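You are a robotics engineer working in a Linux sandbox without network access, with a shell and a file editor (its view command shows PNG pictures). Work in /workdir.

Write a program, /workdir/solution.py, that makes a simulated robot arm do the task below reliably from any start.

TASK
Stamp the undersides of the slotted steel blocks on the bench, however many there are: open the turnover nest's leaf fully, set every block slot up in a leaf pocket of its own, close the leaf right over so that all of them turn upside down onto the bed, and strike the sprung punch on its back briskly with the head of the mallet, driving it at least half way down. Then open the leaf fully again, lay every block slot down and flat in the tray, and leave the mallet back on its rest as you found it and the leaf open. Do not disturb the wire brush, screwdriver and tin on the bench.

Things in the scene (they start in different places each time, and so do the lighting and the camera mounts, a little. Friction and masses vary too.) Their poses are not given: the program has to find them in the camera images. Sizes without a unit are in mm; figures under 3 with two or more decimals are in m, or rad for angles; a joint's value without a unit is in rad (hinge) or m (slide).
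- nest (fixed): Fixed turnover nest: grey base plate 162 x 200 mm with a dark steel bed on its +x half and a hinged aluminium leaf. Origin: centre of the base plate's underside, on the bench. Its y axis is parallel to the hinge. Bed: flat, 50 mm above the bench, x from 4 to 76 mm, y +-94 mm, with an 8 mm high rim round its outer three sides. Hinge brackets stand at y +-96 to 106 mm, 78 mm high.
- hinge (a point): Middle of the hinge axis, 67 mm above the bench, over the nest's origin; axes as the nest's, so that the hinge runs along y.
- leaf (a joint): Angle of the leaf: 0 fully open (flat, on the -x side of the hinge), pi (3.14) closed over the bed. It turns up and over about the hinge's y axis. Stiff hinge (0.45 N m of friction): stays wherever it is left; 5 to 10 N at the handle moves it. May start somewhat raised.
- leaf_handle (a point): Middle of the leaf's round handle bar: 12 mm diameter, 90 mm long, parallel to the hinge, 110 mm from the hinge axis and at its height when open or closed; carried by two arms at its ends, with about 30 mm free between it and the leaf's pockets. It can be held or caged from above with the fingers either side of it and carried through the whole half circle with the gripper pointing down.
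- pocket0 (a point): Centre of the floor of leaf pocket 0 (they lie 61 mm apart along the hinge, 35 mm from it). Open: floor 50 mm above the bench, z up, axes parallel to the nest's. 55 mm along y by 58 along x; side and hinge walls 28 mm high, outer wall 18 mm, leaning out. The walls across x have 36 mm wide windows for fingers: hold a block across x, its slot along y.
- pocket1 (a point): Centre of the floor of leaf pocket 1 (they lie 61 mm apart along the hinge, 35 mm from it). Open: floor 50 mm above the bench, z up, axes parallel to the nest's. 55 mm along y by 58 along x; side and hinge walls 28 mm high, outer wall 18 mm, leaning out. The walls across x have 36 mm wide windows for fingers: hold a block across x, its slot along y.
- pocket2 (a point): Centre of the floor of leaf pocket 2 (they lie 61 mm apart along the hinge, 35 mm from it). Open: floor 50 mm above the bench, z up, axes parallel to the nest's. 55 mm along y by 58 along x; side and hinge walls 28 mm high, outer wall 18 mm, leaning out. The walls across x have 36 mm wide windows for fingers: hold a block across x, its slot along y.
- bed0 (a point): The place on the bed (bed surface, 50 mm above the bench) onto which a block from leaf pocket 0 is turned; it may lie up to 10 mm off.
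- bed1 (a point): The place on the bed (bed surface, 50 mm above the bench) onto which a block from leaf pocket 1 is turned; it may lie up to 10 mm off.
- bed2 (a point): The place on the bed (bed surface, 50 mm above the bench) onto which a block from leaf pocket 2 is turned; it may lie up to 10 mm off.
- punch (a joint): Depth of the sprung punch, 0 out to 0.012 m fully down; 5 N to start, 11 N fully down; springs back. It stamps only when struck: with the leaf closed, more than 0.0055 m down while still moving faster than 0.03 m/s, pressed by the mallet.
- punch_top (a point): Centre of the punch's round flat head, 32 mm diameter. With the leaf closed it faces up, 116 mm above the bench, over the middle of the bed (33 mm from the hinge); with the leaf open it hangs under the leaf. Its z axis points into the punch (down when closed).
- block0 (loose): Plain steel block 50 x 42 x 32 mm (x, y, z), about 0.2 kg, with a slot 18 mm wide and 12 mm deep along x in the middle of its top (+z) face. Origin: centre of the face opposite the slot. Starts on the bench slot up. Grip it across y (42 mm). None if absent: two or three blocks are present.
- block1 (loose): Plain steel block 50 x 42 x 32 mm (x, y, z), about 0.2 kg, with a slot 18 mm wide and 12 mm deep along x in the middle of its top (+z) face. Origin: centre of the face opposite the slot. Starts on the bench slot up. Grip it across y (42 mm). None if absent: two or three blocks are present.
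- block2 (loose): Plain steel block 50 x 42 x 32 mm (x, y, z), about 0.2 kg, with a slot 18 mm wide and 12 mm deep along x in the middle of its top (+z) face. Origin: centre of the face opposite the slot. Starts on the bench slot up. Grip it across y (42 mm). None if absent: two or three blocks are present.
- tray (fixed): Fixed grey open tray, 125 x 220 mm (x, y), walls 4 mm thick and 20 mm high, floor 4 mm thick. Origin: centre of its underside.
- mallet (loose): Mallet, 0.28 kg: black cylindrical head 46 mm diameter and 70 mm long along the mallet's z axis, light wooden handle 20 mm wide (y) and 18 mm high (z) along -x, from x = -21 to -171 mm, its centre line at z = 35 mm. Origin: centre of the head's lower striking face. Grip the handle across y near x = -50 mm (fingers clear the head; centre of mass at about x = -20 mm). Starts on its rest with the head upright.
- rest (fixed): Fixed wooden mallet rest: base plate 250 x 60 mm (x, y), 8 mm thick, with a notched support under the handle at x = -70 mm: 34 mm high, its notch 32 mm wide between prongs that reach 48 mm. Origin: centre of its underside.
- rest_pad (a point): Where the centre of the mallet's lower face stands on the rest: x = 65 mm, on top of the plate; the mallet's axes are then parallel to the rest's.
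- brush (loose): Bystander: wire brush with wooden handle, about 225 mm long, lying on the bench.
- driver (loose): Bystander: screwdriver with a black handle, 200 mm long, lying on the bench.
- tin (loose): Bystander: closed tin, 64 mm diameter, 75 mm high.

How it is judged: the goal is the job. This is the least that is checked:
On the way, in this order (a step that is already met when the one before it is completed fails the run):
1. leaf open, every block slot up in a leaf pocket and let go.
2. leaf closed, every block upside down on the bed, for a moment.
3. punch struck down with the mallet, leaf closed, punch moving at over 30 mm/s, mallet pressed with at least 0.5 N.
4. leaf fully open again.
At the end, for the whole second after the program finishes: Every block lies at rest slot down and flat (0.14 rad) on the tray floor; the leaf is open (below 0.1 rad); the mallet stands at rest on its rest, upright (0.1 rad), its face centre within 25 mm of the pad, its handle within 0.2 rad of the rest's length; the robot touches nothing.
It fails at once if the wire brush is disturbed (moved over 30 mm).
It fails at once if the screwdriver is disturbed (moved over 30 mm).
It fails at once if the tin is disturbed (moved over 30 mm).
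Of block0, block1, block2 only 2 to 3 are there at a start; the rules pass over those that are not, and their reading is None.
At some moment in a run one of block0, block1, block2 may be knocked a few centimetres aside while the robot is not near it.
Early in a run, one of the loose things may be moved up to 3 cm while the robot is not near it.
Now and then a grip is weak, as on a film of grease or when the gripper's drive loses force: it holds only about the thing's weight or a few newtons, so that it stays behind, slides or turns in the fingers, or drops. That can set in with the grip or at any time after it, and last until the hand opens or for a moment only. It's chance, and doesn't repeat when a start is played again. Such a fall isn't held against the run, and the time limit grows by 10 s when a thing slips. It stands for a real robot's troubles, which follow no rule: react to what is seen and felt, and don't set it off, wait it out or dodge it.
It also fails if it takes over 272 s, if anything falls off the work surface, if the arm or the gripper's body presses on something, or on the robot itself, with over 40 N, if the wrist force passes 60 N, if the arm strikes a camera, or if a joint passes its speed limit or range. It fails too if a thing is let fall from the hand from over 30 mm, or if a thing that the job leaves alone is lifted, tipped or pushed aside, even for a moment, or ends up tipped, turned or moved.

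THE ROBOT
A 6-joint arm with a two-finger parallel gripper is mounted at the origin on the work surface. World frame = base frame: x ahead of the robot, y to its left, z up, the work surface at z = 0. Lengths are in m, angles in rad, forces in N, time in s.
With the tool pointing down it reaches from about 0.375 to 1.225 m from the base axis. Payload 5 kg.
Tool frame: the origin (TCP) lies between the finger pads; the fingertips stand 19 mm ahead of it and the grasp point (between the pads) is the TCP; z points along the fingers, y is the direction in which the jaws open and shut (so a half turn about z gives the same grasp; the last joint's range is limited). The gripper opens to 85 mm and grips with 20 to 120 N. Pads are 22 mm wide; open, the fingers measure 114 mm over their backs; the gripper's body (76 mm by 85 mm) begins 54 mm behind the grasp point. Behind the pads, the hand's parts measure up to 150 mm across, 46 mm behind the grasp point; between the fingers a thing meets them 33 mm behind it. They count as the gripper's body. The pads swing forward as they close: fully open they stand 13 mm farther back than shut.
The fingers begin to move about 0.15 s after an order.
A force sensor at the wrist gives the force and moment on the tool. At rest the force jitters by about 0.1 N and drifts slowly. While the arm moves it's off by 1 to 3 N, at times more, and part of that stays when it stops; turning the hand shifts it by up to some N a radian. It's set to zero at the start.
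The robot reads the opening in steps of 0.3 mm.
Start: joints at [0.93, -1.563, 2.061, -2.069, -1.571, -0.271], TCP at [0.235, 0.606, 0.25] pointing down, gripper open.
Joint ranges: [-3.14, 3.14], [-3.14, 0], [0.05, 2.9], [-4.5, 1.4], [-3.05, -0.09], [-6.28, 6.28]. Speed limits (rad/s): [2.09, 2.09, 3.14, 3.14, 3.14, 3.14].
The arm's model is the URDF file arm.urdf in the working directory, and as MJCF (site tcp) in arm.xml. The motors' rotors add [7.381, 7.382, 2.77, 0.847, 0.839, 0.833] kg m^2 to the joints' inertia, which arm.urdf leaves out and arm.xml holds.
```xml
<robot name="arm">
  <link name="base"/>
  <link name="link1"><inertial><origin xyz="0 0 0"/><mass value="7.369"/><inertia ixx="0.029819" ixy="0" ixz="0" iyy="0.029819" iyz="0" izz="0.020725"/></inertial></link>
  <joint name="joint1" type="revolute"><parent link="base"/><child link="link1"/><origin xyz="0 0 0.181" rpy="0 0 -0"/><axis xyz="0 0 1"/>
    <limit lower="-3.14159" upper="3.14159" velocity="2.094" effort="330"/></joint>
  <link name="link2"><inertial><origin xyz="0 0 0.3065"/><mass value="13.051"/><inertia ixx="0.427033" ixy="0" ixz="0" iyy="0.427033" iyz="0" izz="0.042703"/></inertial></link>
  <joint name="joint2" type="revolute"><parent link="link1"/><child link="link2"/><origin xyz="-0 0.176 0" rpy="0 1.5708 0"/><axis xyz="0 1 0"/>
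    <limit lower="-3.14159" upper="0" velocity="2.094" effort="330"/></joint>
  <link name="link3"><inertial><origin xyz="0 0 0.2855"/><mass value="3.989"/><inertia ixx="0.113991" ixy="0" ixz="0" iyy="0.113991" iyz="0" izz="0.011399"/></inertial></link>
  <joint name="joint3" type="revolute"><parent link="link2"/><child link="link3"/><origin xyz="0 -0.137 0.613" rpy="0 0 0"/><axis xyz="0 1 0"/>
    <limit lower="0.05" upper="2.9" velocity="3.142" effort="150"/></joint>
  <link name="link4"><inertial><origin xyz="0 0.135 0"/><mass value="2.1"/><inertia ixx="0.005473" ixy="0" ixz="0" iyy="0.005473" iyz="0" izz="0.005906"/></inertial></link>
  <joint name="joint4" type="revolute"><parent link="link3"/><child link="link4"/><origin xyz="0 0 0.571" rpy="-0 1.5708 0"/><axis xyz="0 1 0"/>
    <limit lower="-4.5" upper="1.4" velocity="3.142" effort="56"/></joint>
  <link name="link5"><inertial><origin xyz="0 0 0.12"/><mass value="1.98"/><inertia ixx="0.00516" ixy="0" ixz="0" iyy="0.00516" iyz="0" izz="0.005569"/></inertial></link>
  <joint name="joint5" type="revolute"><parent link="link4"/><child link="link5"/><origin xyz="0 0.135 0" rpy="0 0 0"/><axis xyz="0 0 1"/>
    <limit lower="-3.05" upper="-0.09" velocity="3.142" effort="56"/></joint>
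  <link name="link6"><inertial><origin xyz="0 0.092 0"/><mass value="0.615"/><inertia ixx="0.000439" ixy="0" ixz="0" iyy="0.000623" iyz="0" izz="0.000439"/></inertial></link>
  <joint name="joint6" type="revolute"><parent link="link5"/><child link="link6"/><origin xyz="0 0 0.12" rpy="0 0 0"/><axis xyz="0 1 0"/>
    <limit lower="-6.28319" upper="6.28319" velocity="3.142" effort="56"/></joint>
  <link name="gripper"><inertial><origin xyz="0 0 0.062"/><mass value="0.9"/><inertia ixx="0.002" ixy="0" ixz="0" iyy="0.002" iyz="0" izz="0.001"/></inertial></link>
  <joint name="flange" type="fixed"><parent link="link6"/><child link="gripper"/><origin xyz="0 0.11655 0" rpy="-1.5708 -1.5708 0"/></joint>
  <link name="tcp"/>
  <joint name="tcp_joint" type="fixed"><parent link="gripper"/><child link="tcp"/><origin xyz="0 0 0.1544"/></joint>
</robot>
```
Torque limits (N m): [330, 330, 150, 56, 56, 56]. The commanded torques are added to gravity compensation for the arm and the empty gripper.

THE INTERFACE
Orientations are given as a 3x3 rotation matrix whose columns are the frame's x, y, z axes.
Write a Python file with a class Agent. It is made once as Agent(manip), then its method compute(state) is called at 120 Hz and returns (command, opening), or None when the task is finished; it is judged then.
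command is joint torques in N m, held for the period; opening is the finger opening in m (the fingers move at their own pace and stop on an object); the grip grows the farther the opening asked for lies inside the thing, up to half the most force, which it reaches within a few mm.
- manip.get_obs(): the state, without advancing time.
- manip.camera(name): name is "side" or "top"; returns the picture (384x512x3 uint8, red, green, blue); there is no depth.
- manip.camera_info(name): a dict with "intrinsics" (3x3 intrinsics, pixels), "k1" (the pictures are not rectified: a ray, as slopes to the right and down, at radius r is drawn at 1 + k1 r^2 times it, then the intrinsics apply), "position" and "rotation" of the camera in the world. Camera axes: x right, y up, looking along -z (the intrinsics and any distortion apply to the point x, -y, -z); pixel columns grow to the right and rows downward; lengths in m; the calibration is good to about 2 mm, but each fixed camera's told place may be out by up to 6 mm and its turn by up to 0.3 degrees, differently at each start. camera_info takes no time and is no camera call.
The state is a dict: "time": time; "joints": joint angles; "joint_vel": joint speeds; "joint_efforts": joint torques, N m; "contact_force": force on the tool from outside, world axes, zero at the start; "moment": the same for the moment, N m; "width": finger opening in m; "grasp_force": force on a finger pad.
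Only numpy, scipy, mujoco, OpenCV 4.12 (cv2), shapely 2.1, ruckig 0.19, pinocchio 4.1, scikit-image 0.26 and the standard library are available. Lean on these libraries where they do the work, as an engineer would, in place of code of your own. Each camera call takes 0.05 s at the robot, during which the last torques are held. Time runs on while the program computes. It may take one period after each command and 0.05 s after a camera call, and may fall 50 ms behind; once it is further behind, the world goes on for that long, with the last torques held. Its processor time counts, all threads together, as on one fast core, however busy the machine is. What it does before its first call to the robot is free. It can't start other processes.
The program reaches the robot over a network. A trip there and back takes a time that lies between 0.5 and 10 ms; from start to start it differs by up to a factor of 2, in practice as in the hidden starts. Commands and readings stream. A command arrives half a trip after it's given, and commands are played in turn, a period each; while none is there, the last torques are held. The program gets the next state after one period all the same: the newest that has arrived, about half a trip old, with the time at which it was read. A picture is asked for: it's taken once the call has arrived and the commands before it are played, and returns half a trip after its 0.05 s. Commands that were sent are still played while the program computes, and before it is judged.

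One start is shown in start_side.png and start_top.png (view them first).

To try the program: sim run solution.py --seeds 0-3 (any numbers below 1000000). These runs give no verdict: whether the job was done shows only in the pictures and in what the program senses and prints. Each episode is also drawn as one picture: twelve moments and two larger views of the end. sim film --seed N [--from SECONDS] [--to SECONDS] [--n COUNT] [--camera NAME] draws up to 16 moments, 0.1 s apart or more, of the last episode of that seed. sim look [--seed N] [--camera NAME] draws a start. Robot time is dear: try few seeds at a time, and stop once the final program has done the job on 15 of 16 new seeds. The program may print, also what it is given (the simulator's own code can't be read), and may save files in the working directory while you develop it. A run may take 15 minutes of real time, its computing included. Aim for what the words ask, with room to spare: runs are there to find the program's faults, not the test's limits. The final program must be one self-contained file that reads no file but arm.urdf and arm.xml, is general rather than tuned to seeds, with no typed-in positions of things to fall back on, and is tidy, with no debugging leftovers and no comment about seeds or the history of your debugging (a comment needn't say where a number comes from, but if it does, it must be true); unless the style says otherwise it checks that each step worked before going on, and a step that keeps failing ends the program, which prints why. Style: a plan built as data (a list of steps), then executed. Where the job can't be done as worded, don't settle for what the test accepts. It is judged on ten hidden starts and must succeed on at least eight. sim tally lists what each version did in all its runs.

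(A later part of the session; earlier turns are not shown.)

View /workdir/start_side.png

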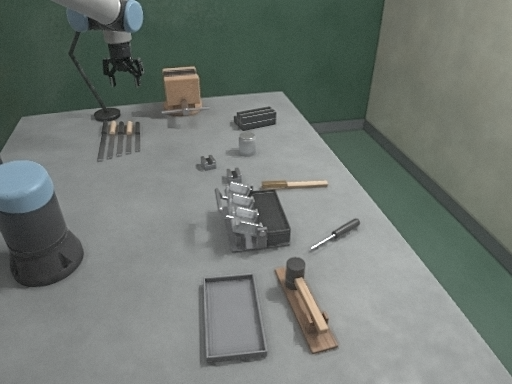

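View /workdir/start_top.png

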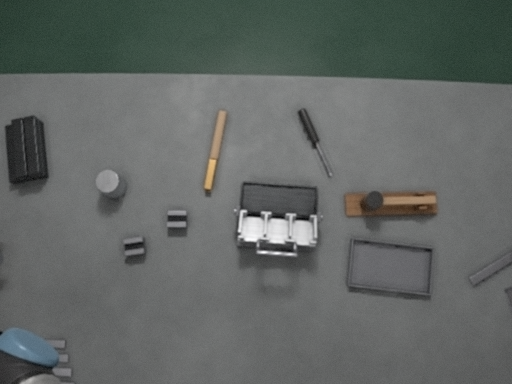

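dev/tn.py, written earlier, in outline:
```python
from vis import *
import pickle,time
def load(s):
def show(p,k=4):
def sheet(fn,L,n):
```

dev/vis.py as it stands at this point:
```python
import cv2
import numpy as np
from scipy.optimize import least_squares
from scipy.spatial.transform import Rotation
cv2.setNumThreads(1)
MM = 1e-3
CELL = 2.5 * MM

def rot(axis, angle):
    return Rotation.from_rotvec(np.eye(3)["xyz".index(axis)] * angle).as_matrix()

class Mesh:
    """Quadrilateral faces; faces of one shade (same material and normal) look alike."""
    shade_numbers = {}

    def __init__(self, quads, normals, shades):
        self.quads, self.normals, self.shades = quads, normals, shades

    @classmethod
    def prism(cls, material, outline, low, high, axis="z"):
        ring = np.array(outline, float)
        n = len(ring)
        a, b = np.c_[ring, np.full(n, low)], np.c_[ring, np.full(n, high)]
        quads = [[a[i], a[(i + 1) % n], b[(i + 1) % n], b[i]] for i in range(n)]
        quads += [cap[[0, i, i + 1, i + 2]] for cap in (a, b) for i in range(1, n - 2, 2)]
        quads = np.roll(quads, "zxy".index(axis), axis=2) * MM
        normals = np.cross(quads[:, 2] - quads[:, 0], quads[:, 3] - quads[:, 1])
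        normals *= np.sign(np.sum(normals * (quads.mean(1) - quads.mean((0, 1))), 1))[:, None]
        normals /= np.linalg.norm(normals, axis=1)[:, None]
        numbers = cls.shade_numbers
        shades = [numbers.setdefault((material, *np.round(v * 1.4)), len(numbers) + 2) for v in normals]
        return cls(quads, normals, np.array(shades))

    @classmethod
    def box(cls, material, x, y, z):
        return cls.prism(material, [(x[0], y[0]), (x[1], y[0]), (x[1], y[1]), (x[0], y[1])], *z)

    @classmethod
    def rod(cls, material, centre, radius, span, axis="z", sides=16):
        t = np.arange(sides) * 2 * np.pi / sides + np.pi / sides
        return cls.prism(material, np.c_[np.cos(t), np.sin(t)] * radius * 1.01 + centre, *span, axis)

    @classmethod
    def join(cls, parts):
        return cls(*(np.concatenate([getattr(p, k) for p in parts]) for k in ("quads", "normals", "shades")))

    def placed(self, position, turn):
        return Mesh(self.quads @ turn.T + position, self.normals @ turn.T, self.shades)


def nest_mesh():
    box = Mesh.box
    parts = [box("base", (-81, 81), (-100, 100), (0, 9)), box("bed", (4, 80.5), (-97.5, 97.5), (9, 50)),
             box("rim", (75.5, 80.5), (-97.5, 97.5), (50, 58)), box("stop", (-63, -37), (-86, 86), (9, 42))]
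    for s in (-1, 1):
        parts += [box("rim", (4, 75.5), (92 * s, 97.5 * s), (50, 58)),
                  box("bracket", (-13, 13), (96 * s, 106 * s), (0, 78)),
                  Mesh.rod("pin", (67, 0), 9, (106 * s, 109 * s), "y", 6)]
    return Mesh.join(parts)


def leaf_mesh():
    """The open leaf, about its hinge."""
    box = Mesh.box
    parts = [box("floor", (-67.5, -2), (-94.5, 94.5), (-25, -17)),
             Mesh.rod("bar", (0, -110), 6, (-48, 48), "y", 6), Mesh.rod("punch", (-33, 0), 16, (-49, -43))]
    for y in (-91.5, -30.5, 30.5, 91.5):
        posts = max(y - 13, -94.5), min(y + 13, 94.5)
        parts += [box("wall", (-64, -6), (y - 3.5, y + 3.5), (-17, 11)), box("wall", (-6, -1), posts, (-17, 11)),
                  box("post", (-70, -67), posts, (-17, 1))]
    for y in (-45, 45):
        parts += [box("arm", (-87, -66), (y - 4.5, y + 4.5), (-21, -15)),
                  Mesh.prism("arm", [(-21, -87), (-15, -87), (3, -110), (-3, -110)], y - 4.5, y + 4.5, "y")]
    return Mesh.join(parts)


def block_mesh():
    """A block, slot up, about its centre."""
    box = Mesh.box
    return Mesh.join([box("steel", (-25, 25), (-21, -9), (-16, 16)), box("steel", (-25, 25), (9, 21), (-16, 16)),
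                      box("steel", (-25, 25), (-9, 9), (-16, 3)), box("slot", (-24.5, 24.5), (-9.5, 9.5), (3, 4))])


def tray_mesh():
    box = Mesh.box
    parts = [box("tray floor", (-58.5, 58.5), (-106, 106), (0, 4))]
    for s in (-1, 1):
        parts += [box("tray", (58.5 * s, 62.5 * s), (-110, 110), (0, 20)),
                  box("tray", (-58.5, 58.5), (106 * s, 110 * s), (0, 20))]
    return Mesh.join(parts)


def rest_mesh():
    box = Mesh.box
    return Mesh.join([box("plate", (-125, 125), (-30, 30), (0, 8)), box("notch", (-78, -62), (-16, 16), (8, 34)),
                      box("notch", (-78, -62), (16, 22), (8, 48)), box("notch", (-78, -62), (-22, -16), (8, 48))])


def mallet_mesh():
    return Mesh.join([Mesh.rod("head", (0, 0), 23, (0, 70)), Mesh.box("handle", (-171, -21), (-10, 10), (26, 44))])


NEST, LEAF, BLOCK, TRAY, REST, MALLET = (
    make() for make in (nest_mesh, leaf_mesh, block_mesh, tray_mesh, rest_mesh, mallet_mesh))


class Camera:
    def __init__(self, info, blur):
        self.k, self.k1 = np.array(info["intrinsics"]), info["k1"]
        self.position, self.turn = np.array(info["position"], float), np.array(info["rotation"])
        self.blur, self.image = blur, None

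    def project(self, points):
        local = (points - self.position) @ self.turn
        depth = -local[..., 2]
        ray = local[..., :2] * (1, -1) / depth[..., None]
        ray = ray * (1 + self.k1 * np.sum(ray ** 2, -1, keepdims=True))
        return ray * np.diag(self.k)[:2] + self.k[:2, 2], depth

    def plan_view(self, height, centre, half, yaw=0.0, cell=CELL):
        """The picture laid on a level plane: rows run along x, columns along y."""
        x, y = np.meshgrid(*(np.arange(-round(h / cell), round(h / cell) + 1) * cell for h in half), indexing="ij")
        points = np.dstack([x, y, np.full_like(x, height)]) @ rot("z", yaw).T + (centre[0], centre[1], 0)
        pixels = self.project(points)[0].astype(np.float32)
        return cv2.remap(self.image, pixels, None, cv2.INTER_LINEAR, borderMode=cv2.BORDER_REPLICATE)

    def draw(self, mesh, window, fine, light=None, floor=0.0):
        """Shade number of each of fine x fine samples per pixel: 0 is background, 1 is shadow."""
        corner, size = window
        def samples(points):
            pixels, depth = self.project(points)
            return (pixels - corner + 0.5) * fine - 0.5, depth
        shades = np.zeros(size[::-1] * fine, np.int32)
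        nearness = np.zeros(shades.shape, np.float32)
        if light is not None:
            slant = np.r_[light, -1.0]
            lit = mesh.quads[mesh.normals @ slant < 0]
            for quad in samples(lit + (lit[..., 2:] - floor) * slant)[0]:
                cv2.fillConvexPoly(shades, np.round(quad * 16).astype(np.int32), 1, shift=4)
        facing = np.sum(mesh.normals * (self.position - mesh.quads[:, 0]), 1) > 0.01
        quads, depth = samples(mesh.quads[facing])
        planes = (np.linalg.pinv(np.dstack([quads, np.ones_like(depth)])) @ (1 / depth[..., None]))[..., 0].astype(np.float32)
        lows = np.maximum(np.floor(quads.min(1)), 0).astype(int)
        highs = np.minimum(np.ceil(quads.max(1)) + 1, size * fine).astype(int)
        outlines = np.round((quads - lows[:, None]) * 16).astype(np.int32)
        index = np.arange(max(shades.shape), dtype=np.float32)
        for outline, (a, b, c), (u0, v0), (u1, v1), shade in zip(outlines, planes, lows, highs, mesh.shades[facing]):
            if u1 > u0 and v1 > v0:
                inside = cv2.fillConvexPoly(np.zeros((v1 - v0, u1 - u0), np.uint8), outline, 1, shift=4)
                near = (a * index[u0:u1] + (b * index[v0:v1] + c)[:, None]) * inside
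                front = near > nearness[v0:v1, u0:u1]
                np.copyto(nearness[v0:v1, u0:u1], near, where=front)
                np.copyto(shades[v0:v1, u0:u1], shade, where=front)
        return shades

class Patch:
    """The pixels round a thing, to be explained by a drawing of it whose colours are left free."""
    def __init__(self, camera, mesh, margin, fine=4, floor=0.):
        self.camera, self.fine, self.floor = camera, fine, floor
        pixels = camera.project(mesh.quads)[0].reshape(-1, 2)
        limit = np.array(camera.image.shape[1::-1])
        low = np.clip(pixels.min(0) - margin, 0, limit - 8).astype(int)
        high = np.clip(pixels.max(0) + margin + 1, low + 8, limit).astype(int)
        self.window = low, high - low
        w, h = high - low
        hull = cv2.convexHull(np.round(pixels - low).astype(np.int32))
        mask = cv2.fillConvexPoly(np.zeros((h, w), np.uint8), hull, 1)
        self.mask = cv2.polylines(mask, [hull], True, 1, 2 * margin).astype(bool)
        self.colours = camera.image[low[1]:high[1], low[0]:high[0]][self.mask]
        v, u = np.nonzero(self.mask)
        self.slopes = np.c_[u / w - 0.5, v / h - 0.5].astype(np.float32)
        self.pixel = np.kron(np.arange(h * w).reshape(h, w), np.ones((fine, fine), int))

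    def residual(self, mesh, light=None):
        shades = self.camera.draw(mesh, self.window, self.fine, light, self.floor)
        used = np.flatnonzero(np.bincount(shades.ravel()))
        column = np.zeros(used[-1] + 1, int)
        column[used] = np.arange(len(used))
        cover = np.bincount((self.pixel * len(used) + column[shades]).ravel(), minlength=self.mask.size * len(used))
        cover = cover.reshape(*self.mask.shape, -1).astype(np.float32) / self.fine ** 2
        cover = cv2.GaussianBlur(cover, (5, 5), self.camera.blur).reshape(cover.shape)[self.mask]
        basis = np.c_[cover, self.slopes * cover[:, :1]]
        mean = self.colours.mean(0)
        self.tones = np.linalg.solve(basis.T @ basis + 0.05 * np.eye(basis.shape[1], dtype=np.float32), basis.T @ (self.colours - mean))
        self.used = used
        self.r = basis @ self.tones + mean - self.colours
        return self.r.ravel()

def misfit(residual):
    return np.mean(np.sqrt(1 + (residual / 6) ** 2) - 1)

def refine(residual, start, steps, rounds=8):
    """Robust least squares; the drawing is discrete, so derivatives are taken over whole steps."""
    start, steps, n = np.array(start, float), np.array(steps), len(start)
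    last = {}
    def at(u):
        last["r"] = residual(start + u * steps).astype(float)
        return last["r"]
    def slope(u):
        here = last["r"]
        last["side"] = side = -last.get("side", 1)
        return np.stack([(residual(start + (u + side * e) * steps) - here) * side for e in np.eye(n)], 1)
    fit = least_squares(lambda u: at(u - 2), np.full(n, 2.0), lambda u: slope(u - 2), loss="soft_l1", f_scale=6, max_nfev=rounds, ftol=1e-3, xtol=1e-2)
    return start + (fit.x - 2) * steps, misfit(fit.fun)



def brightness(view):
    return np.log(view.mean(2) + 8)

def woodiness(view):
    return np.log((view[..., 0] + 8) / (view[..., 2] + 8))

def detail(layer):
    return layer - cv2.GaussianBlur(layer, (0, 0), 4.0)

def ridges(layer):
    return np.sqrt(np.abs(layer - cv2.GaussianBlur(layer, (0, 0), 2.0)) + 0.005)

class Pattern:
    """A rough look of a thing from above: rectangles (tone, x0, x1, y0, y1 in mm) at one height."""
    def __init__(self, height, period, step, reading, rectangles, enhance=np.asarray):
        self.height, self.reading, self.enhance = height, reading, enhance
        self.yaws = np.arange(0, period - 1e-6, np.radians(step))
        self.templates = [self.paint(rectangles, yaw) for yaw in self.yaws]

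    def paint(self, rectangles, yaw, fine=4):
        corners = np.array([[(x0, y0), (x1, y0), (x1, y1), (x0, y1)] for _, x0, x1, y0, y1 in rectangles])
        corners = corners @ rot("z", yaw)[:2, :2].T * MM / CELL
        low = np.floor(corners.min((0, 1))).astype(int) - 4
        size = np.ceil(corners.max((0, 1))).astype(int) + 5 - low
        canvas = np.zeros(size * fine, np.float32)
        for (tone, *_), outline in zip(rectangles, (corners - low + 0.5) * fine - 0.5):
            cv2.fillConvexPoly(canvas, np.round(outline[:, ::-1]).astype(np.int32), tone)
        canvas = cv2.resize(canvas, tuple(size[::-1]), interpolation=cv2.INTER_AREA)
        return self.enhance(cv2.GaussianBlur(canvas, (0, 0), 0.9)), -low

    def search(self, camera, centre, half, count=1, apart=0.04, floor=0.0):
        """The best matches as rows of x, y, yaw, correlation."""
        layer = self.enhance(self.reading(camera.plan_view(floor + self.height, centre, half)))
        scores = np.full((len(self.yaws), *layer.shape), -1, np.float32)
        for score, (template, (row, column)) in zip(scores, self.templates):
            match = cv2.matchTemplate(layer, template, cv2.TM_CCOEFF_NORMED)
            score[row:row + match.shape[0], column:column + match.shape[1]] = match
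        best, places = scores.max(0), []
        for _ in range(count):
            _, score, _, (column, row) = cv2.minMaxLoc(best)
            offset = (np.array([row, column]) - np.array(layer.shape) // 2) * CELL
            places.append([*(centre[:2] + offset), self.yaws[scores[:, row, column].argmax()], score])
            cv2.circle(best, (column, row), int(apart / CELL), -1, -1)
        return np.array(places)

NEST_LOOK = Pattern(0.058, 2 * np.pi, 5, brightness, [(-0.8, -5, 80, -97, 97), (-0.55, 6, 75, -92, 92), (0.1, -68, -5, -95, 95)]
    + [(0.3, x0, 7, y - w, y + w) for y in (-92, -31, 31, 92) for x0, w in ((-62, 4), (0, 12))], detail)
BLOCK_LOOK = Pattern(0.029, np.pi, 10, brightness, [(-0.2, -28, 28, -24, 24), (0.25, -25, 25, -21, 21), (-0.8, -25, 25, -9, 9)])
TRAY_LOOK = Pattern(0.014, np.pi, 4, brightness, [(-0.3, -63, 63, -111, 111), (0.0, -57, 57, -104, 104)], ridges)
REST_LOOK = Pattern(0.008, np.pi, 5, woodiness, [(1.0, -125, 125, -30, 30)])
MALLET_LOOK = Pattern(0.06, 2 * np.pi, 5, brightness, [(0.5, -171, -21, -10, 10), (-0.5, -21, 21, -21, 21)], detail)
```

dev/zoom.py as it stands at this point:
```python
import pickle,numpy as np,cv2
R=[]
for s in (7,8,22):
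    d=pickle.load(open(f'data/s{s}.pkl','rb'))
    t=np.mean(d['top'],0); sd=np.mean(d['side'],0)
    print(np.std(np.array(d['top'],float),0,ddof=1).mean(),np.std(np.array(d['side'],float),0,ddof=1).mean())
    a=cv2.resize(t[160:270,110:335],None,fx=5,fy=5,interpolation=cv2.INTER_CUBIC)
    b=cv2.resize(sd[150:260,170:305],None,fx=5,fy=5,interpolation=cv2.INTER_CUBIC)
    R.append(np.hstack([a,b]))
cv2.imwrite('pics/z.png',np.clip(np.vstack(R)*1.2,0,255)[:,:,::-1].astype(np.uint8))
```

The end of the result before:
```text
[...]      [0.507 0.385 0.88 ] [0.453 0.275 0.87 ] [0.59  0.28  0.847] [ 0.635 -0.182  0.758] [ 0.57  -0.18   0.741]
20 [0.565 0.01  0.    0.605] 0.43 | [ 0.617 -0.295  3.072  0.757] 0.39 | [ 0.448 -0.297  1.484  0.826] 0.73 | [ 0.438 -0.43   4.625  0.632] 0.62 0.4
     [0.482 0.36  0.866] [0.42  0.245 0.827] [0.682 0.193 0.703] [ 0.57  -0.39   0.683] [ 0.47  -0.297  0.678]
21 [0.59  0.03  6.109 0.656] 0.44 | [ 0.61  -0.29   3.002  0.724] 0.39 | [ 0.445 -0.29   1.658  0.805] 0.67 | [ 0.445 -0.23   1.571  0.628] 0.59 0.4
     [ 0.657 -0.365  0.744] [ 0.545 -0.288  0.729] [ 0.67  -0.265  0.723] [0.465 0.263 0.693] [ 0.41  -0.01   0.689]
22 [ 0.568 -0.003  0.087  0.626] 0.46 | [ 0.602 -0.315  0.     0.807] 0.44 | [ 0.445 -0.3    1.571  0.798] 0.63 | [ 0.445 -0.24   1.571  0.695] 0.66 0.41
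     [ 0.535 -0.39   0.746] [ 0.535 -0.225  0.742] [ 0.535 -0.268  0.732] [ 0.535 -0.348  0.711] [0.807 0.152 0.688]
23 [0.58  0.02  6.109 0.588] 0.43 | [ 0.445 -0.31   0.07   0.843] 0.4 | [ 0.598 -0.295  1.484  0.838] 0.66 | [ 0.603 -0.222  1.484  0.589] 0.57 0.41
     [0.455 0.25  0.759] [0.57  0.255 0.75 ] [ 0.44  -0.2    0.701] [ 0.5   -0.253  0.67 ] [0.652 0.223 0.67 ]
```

```bash
cd /workdir; python - <<'E'
s=open('dev/vis.py').read()
s=s.replace('''def detail(''','''def shade_and_wood(view):
    return np.dstack([brightness(view), woodiness(view)])

def detail(''')
s=s.replace("canvas = np.zeros(size * fine, np.float32)","canvas = np.zeros((*size * fine, np.size(rectangles[0][0])), np.float32)")
s=s.replace("*layer.shape), -1","*layer.shape[:2]), -1").replace("np.array(layer.shape) // 2","np.array(best.shape) // 2")
a=s.index("BLOCK_LOOK");b=s.index("TRAY_LOOK")
s=s[:a]+'''BLOCK_LOOK = Pattern(0.029, np.pi, 10, shade_and_wood, [((-0.25, 0), -29, 29, -25, 25), ((0.2, 0), -25, 25, -21, 21), ((-0.8, 0), -25, 25, -9, 9)])
'''+s[b:]
s=s[:s.index("MALLET_LOOK")]+'''MALLET_LOOK = Pattern(0.06, 2 * np.pi, 5, shade_and_wood, [((0.4, 0.5), -171, -21, -10, 10), ((-0.7, -0.3), -23, 23, -13, 13), ((-0.7, -0.3), -13, 13, -23, 23), ((-0.7, -0.3), -18, 18, -18, 18)])
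'''
open('dev/vis.py','w').write(s)
E
cat > dev/tb.py <<'E'
from tn import *
from multiprocessing import Pool
np.set_printoptions(precision=3,suppress=True,linewidth=200)
c=np.array([.6,0.]); out=[]; H=(.35,.6)
def one(s):
    top,side=load(s); t=time.process_time()
    b=BLOCK_LOOK.search(top,c,H,7)
    r=REST_LOOK.search(top,c,H,2,.15)
    m=MALLET_LOOK.search(top,r[0],(.25,.25),2,.05)
    txt=f'{s} {m[0]} {m[1,3]:.2f}\n'; out=[]
    for x in b:
        sh=lambda p:BLOCK.placed([p[0],p[1],.016],rot('z',p[2]))
        P=Patch(top,sh(x),7,5); mm=sh(x)
        l=min(((a,b) for a in np.arange(-.8,1,.4) for b in np.arange(-.8,1,.4)),key=lambda l:misfit(P.residual(mm,l)))
        q,e=refine(lambda p:P.residual(sh(p),p[3:]),np.r_[x[:3],l],[.0007,.0007,.03,.07,.07],14)
        rr=P.residual(sh(q),q[3:]); ex=np.std(rr)/np.std(P.colours-P.colours.mean(0))
        txt+=f'     {x[3]:.2f} {q} {e:.2f} ex {ex:.2f}\n'
        if len(out)<4: out.append(show(P,5))
    return txt,out
with Pool(4) as p: R=p.map(one,range(24))
for t,o in R: print(t,end='')
sheet('pics/z.png',sum([R[i][1] for i in (0,2,7,9,13,15,21,22)],[]),4)
E
OMP_NUM_THREADS=1 python dev/tb.py
```

View /workdir/pics/z.png

```text
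0 [ 0.602 -0.397  4.8    0.495] 0.49
     0.85 [ 0.593  0.27   1.997  0.349 -0.557] 0.36 ex 0.24
     0.72 [ 0.488  0.382  2.008 -0.333  0.179] 0.89 ex 0.39
     0.68 [ 0.541 -0.3    1.672 -0.465  1.857] 0.22 ex 0.57
     0.66 [ 0.541 -0.341  1.577 -0.011  1.635] 0.23 ex 0.61
     0.64 [ 0.66  -0.252  1.594 -0.034  1.367] 0.43 ex 0.68
     0.62 [ 0.613 -0.419  0.026 -1.222 -0.031] 0.46 ex 0.60
     0.61 [ 0.799 -0.085  0.017  1.792 -0.02 ] 0.75 ex 0.36
1 [ 0.617 -0.225  1.484  0.563] 0.55
     0.86 [0.507 0.377 1.355 0.519 0.283] 0.37 ex 0.29
     0.82 [ 0.545  0.276  1.126  0.632 -0.063] 0.44 ex 0.32
     0.69 [ 0.432  0.278  1.638  0.528 -0.275] 0.42 ex 0.24
     0.66 [ 0.779 -0.098 -0.079  1.853 -0.174] 0.82 ex 0.43
     0.64 [ 0.836 -0.099  0.027 -1.432 -0.041] 0.76 ex 0.41
     0.63 [ 0.389 -0.259  1.65  -0.094  1.112] 0.43 ex 0.65
     0.61 [ 0.397 -0.319  1.659 -1.239 -0.503] 0.39 ex 0.68
2 [ 0.583 -0.065  6.196  0.547] 0.54
     0.78 [ 0.455  0.252  1.487 -0.266 -0.685] 0.43 ex 0.24
     0.73 [ 0.583  0.263  1.303 -0.176 -0.709] 0.39 ex 0.22
     0.70 [ 0.493  0.005  1.379  1.654 -0.341] 0.97 ex 0.62
     0.67 [ 0.605 -0.411  0.055  2.075  0.045] 0.34 ex 0.52
     0.66 [ 0.546 -0.285  1.58  -0.006  1.251] 0.45 ex 0.65
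     0.66 [ 0.548 -0.323  1.572 -0.008  1.1  ] 0.41 ex 0.65
     0.65 [ 0.801 -0.106  0.068  2.289  0.225] 0.86 ex 0.52
3 [ 0.448 -0.232  1.658  0.55 ] 0.51
     0.81 [ 0.439  0.255  1.3   -0.649 -0.498] 0.32 ex 0.21
     0.75 [ 0.556  0.253  1.85  -0.521 -0.53 ] 0.46 ex 0.22
     0.72 [ 0.536 -0.247  1.489  0.298  1.205] 0.56 ex 0.59
     0.71 [ 0.653 -0.28   1.529  0.039  1.377] 0.59 ex 0.62
     0.70 [ 0.533 -0.325  1.539  0.346  1.187] 0.60 ex 0.66
     0.70 [ 0.651 -0.34   1.508  0.158  2.557] 0.71 ex 0.61
     0.68 [ 0.656 -0.211  1.631 -0.871 -0.955] 0.59 ex 0.54
4 [ 0.605 -0.215  1.658  0.564] 0.53
     0.91 [ 0.432  0.268  1.49  -0.385  0.358] 0.46 ex 0.35
     0.90 [0.568 0.269 2.122 0.35  0.454] 0.47 ex 0.34
     0.73 [ 0.842 -0.092  0.055 -1.434 -0.083] 1.10 ex 0.48
     0.71 [ 0.514 -0.218  1.524 -1.463 -0.4  ] 0.57 ex 0.56
     0.71 [ 0.79  -0.096 -0.007  1.985 -0.008] 0.92 ex 0.43
     0.71 [ 0.503 -0.327  1.568 -0.001  0.807] 0.89 ex 0.68
     0.70 [ 0.381 -0.331  1.567  0.014  1.133] 0.83 ex 0.65
5 [ 0.64  -0.367  1.658  0.583] 0.55
     0.82 [ 0.589  0.264  1.44   0.287 -0.558] 0.37 ex 0.23
     0.78 [ 0.435  0.258  1.487  0.152 -0.586] 0.42 ex 0.22
     0.66 [ 0.636 -0.179 -0.012 -1.249  0.003] 0.54 ex 0.61
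     0.66 [ 0.566 -0.182  0.065  1.264  0.059] 0.39 ex 0.53
     0.64 [ 0.542 -0.246  1.512  0.14   1.657] 0.18 ex 0.52
     0.62 [ 0.656 -0.272  1.582 -0.055  1.627] 0.27 ex 0.58
     0.60 [ 0.519  0.387  1.028  0.226 -0.55 ] 0.55 ex 0.22
6 [ 0.45  -0.232  1.571  0.554] 0.51
     0.88 [0.552 0.244 1.027 0.781 0.029] 0.25 ex 0.19
     0.85 [0.442 0.262 0.974 0.706 0.037] 0.35 ex 0.21
     0.83 [0.515 0.382 1.788 0.732 0.05 ] 0.42 ex 0.23
     0.68 [ 0.562 -0.39   1.662  1.832  0.771] 0.58 ex 0.64
     0.67 [ 0.858 -0.111  0.221 -1.578 -0.352] 0.76 ex 0.45
     0.67 [ 0.561 -0.345  1.577  0.002  1.269] 0.54 ex 0.64
     0.67 [ 0.805 -0.118  0.068  2.337  0.16 ] 0.71 ex 0.44
7 [ 0.438 -0.218  1.658  0.581] 0.46
     0.78 [ 0.544 -0.234  1.535  0.744 -0.35 ] 0.51 ex 0.51
     0.78 [ 0.665 -0.386  1.576 -1.668  0.675] 0.66 ex 0.59
     0.76 [ 0.496  0.372  2.156 -1.026 -0.032] 0.32 ex 0.19
     0.76 [ 0.454  0.242  1.281 -1.027 -0.118] 0.35 ex 0.21
     0.75 [ 0.567  0.252  1.934 -0.742 -0.03 ] 0.36 ex 0.19
     0.74 [ 0.665 -0.232  1.558 -1.282 -0.918] 0.64 ex 0.52
     0.74 [ 0.546 -0.388  1.604  2.108  0.486] 0.63 ex 0.60
8 [ 0.443 -0.235  1.484  0.498] 0.47
     0.89 [0.498 0.372 1.823 0.516 0.757] 0.29 ex 0.21
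     0.89 [0.446 0.245 1.411 0.463 0.674] 0.38 ex 0.24
     0.69 [ 0.632 -0.393 -0.065 -0.663  1.581] 0.76 ex 0.60
     0.67 [ 0.594 -0.176 -0.015  0.315 -0.784] 0.81 ex 0.59
     0.67 [ 0.579 -0.389 -0.104  0.858  1.138] 0.69 ex 0.54
     0.66 [ 0.626 -0.179 -0.09   0.674 -3.212] 0.85 ex 0.64
     0.64 [ 0.563 -0.254  1.493  0.374  1.105] 0.58 ex 0.65
9 [ 0.61  -0.22   1.571  0.59 ] 0.58
     0.78 [ 0.574  0.262  0.97   0.31  -0.594] 0.57 ex 0.25
     0.72 [ 0.464  0.273  1.004  0.22  -0.628] 0.49 ex 0.21
     0.65 [ 0.52   0.392  1.35   0.261 -0.543] 0.34 ex 0.16
     0.64 [ 0.524 -0.035  1.678  0.841 -0.891] 0.91 ex 0.74
     0.62 [ 0.483 -0.174 -0.003 -1.138  0.007] 0.48 ex 0.61
     0.61 [ 0.523 -0.313  1.658 -0.379  3.316] 0.18 ex 0.54
     0.60 [ 0.812 -0.129  0.023  2.218  0.046] 0.74 ex 0.37
10 [ 0.602 -0.218  1.571  0.578] 0.55
     0.83 [ 0.587  0.269  1.5    0.528 -0.408] 0.39 ex 0.36
     0.78 [ 0.427  0.265  1.143  0.405 -0.245] 0.34 ex 0.28
     0.66 [ 0.383 -0.254  1.62  -0.005  1.248] 0.40 ex 0.60
     0.65 [ 0.506 -0.033  1.539  0.043  1.334] 0.76 ex 0.72
     0.61 [ 0.508 -0.343  1.717 -0.284  1.919] 0.22 ex 0.54
     0.60 [ 0.499 -0.282  1.711 -0.189  1.484] 0.23 ex 0.54
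     0.60 [ 0.422 -0.401  3.015  1.637 -0.321] 0.35 ex 0.56
11 [ 0.832 -0.115  1.484  0.524] 0.52
     0.90 [0.484 0.363 1.777 0.592 0.533] 0.27 ex 0.22
     0.87 [0.567 0.255 1.773 0.699 0.502] 0.41 ex 0.26
     0.86 [0.449 0.246 2.116 1.002 0.793] 0.47 ex 0.27
     0.68 [ 0.707 -0.129  0.071  1.883  0.104] 0.27 ex 0.60
     0.67 [ 0.847 -0.12   0.052 -1.335 -0.075] 1.24 ex 0.50
     0.67 [ 0.795 -0.123 -0.016  1.727 -0.03 ] 1.19 ex 0.48
     0.65 [ 0.5   -0.281  1.62  -0.089  1.398] 0.72 ex 0.63
12 [ 0.772 -0.063  1.484  0.554] 0.51
     0.87 [ 0.492  0.374  1.518 -0.188  0.965] 0.39 ex 0.26
     0.87 [ 0.431  0.268  1.093 -0.232  0.938] 0.31 ex 0.22
     0.81 [ 0.451 -0.156  0.068  0.022 -0.827] 0.70 ex 0.51
     0.79 [ 0.586  0.248  2.051 -0.038  0.892] 0.65 ex 0.34
     0.78 [ 0.39  -0.162  0.089  1.497  0.13 ] 0.71 ex 0.50
     0.77 [ 0.419 -0.375  0.073  0.377  1.386] 0.84 ex 0.55
     0.72 [ 0.47  -0.371  0.067 -0.471  1.366] 0.86 ex 0.53
13 [ 0.603 -0.22   1.658  0.59 ] 0.53
     0.71 [ 0.593  0.257  1.073  0.043 -0.603] 0.29 ex 0.18
     0.68 [ 0.501  0.354 -0.026  0.114  0.736] 1.88 ex 0.78
     0.67 [ 0.512 -0.234  1.565  0.009  1.652] 0.16 ex 0.62
     0.65 [ 0.393 -0.308  1.562  0.001  1.175] 0.17 ex 0.65
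     0.64 [ 0.511 -0.32   1.529  0.076  1.433] 0.16 ex 0.59
     0.64 [ 0.393 -0.237  1.606 -0.056  1.734] 0.18 ex 0.67
     0.64 [ 0.486 -0.174  2.972 -0.308 -0.813] 0.40 ex 0.63
14 [ 0.547 -0.352  1.484  0.502] 0.50
     0.83 [ 0.506  0.376  1.255 -0.532  0.569] 0.30 ex 0.21
     0.81 [ 0.439  0.272  1.758 -0.737  0.506] 0.35 ex 0.24
     0.79 [ 0.57   0.272  1.531 -0.69   0.552] 0.38 ex 0.23
     0.72 [ 0.543 -0.191  1.536  0.917 -1.068] 0.85 ex 0.60
     0.71 [ 0.66  -0.359  1.483 -1.519  0.852] 0.85 ex 0.59
     0.70 [ 0.662 -0.296  1.537  0.065  1.583] 0.71 ex 0.63
     0.69 [ 0.841 -0.093  0.343 -1.47  -0.718] 1.19 ex 0.47
15 [ 0.607 -0.375  4.625  0.474] 0.47
     0.72 [ 0.619 -0.16   0.098  0.183 -0.907] 0.68 ex 0.55
     0.72 [ 0.837 -0.106  0.208 -1.58  -0.4  ] 0.78 ex 0.43
     0.71 [ 0.425  0.268  1.641 -0.428  0.567] 0.25 ex 0.20
     0.69 [ 0.516  0.363  1.438 -0.37   0.677] 0.24 ex 0.20
     0.69 [ 0.506  0.062  1.386 -0.565 -1.035] 2.10 ex 0.61
     0.67 [ 0.555 -0.168  0.218  0.514 -0.885] 0.79 ex 0.63
     0.66 [ 0.786 -0.112  0.063  2.075  0.052] 0.85 ex 0.46
16 [ 0.618 -0.232  1.571  0.507] 0.48
     0.92 [0.418 0.266 1.77  0.057 0.704] 0.33 ex 0.25
     0.90 [0.579 0.244 1.137 0.089 0.778] 0.50 ex 0.34
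     0.90 [0.505 0.382 1.031 0.032 0.897] 0.34 ex 0.25
     0.76 [ 0.401 -0.186 -0.016  1.193 -0.034] 0.65 ex 0.51
     0.75 [ 0.468 -0.187 -0.049 -0.343 -0.917] 0.78 ex 0.57
     0.74 [ 0.461 -0.403 -0.003 -0.559  1.321] 0.74 ex 0.51
     0.73 [ 0.403 -0.402 -0.057  0.485  1.261] 0.83 ex 0.54
17 [ 0.453 -0.215  1.484  0.568] 0.54
     0.81 [ 0.544  0.258  1.863  0.229 -0.53 ] 0.33 ex 0.26
     0.74 [ 0.429  0.264  1.638  0.236 -0.533] 0.40 ex 0.27
     0.64 [ 0.535 -0.321  1.545  0.048  1.581] 0.21 ex 0.60
     0.64 [ 0.536 -0.252  1.546  0.135  4.543] 0.17 ex 0.58
     0.62 [ 0.657 -0.232  1.657 -0.139  1.425] 0.46 ex 0.70
     0.61 [ 0.513  0.391  1.08   0.276 -0.468] 0.56 ex 0.26
     0.60 [ 0.633 -0.186 -0.095  0.92   1.363] 0.59 ex 0.70
18 [ 0.787 -0.113  1.484  0.551] 0.53
     0.82 [0.516 0.39  1.555 0.693 0.117] 0.33 ex 0.21
     0.79 [0.443 0.266 2.081 0.786 0.027] 0.47 ex 0.26
     0.74 [ 0.525 -0.285  1.485  0.108  1.35 ] 0.81 ex 0.59
     0.71 [ 0.517 -0.351  1.527  0.027  0.964] 0.83 ex 0.65
     0.68 [ 0.403 -0.28   1.594 -0.034  0.962] 0.93 ex 0.68
     0.62 [ 0.392 -0.373  1.549  0.8    0.131] 0.84 ex 0.73
     0.62 [ 0.444 -0.401 -0.051 -1.055 -0.332] 0.40 ex 0.62
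19 [ 0.45  -0.21   1.658  0.506] 0.50
     0.89 [ 0.507  0.384  1.343 -0.027  0.841] 0.30 ex 0.30
     0.88 [ 0.452  0.272  1.46  -0.075  0.754] 0.33 ex 0.34
     0.85 [0.589 0.276 1.49  0.054 0.783] 0.34 ex 0.29
     0.76 [ 0.637 -0.182  0.008 -1.134 -0.006] 0.79 ex 0.55
     0.74 [ 0.572 -0.182  0.024  1.183 -0.002] 0.78 ex 0.53
     0.74 [ 0.633 -0.399  0.051 -0.981  1.982] 0.67 ex 0.55
     0.70 [ 0.572 -0.399 -0.049  0.717  1.193] 0.71 ex 0.50
20 [ 0.555 -0.365  1.484  0.522] 0.48
     0.88 [0.482 0.356 1.329 0.475 0.63 ] 0.35 ex 0.25
     0.83 [0.421 0.243 1.947 0.45  0.602] 0.29 ex 0.21
     0.67 [ 0.574 -0.393  3.012  0.823  1.326] 0.44 ex 0.54
     0.65 [ 0.612 -0.182 -0.034 -1.077 -0.276] 0.57 ex 0.64
     0.64 [ 0.66  -0.186 -0.02  -0.964 -0.959] 0.50 ex 0.64
     0.62 [ 0.622 -0.398 -0.043  1.783 -0.009] 0.46 ex 0.62
     0.61 [ 0.843 -0.076  0.321 -1.467 -0.497] 1.00 ex 0.46
21 [ 0.545 -0.357  1.484  0.555] 0.52
     0.74 [ 0.658 -0.367  1.399 -1.49   1.067] 0.55 ex 0.54
     0.73 [ 0.546 -0.287  1.47   0.339  1.078] 0.76 ex 0.62
     0.72 [ 0.67  -0.265  1.455  0.15   1.254] 0.67 ex 0.58
     0.70 [ 0.465  0.264  1.229 -0.676 -0.125] 0.35 ex 0.24
     0.68 [ 0.676 -0.214  1.47  -1.495 -0.617] 0.52 ex 0.54
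     0.68 [ 0.41  -0.013  1.586 -0.047  1.18 ] 0.20 ex 0.62
     0.68 [ 0.556 -0.206  1.42   1.68  -0.79 ] 0.51 ex 0.51
22 [ 0.44  -0.235  1.658  0.546] 0.49
     0.74 [ 0.536 -0.385  1.597  1.654  0.2  ] 0.59 ex 0.59
     0.73 [ 0.536 -0.232  1.518  0.805 -0.331] 0.53 ex 0.58
     0.73 [ 0.536 -0.275  1.572 -0.017  1.431] 0.66 ex 0.59
     0.71 [ 0.535 -0.348  1.562  0.035  1.35 ] 0.74 ex 0.64
     0.67 [ 0.66  -0.383  1.469  0.694  1.383] 0.74 ex 0.61
     0.66 [ 0.46   0.268  1.543 -0.81  -0.333] 0.60 ex 0.25
     0.66 [ 0.659 -0.233  1.562 -1.425 -0.774] 0.52 ex 0.54
23 [ 0.775 -0.1    1.658  0.519] 0.46
     0.76 [ 0.455  0.246  1.823 -0.628  0.422] 0.36 ex 0.23
     0.74 [ 0.57   0.253  1.616 -0.609  0.455] 0.49 ex 0.26
     0.70 [ 0.442 -0.201  0.079 -1.214 -0.388] 0.55 ex 0.57
     0.68 [ 0.412  0.098  1.259 -0.468 -1.44 ] 0.17 ex 0.54
     0.67 [ 0.456 -0.412  0.055 -1.444 -0.052] 0.39 ex 0.49
     0.66 [ 0.388 -0.348  1.569  0.061  1.018] 0.79 ex 0.67
     0.66 [ 0.5   -0.252  1.553 -1.02  -1.01 ] 0.81 ex 0.71
```

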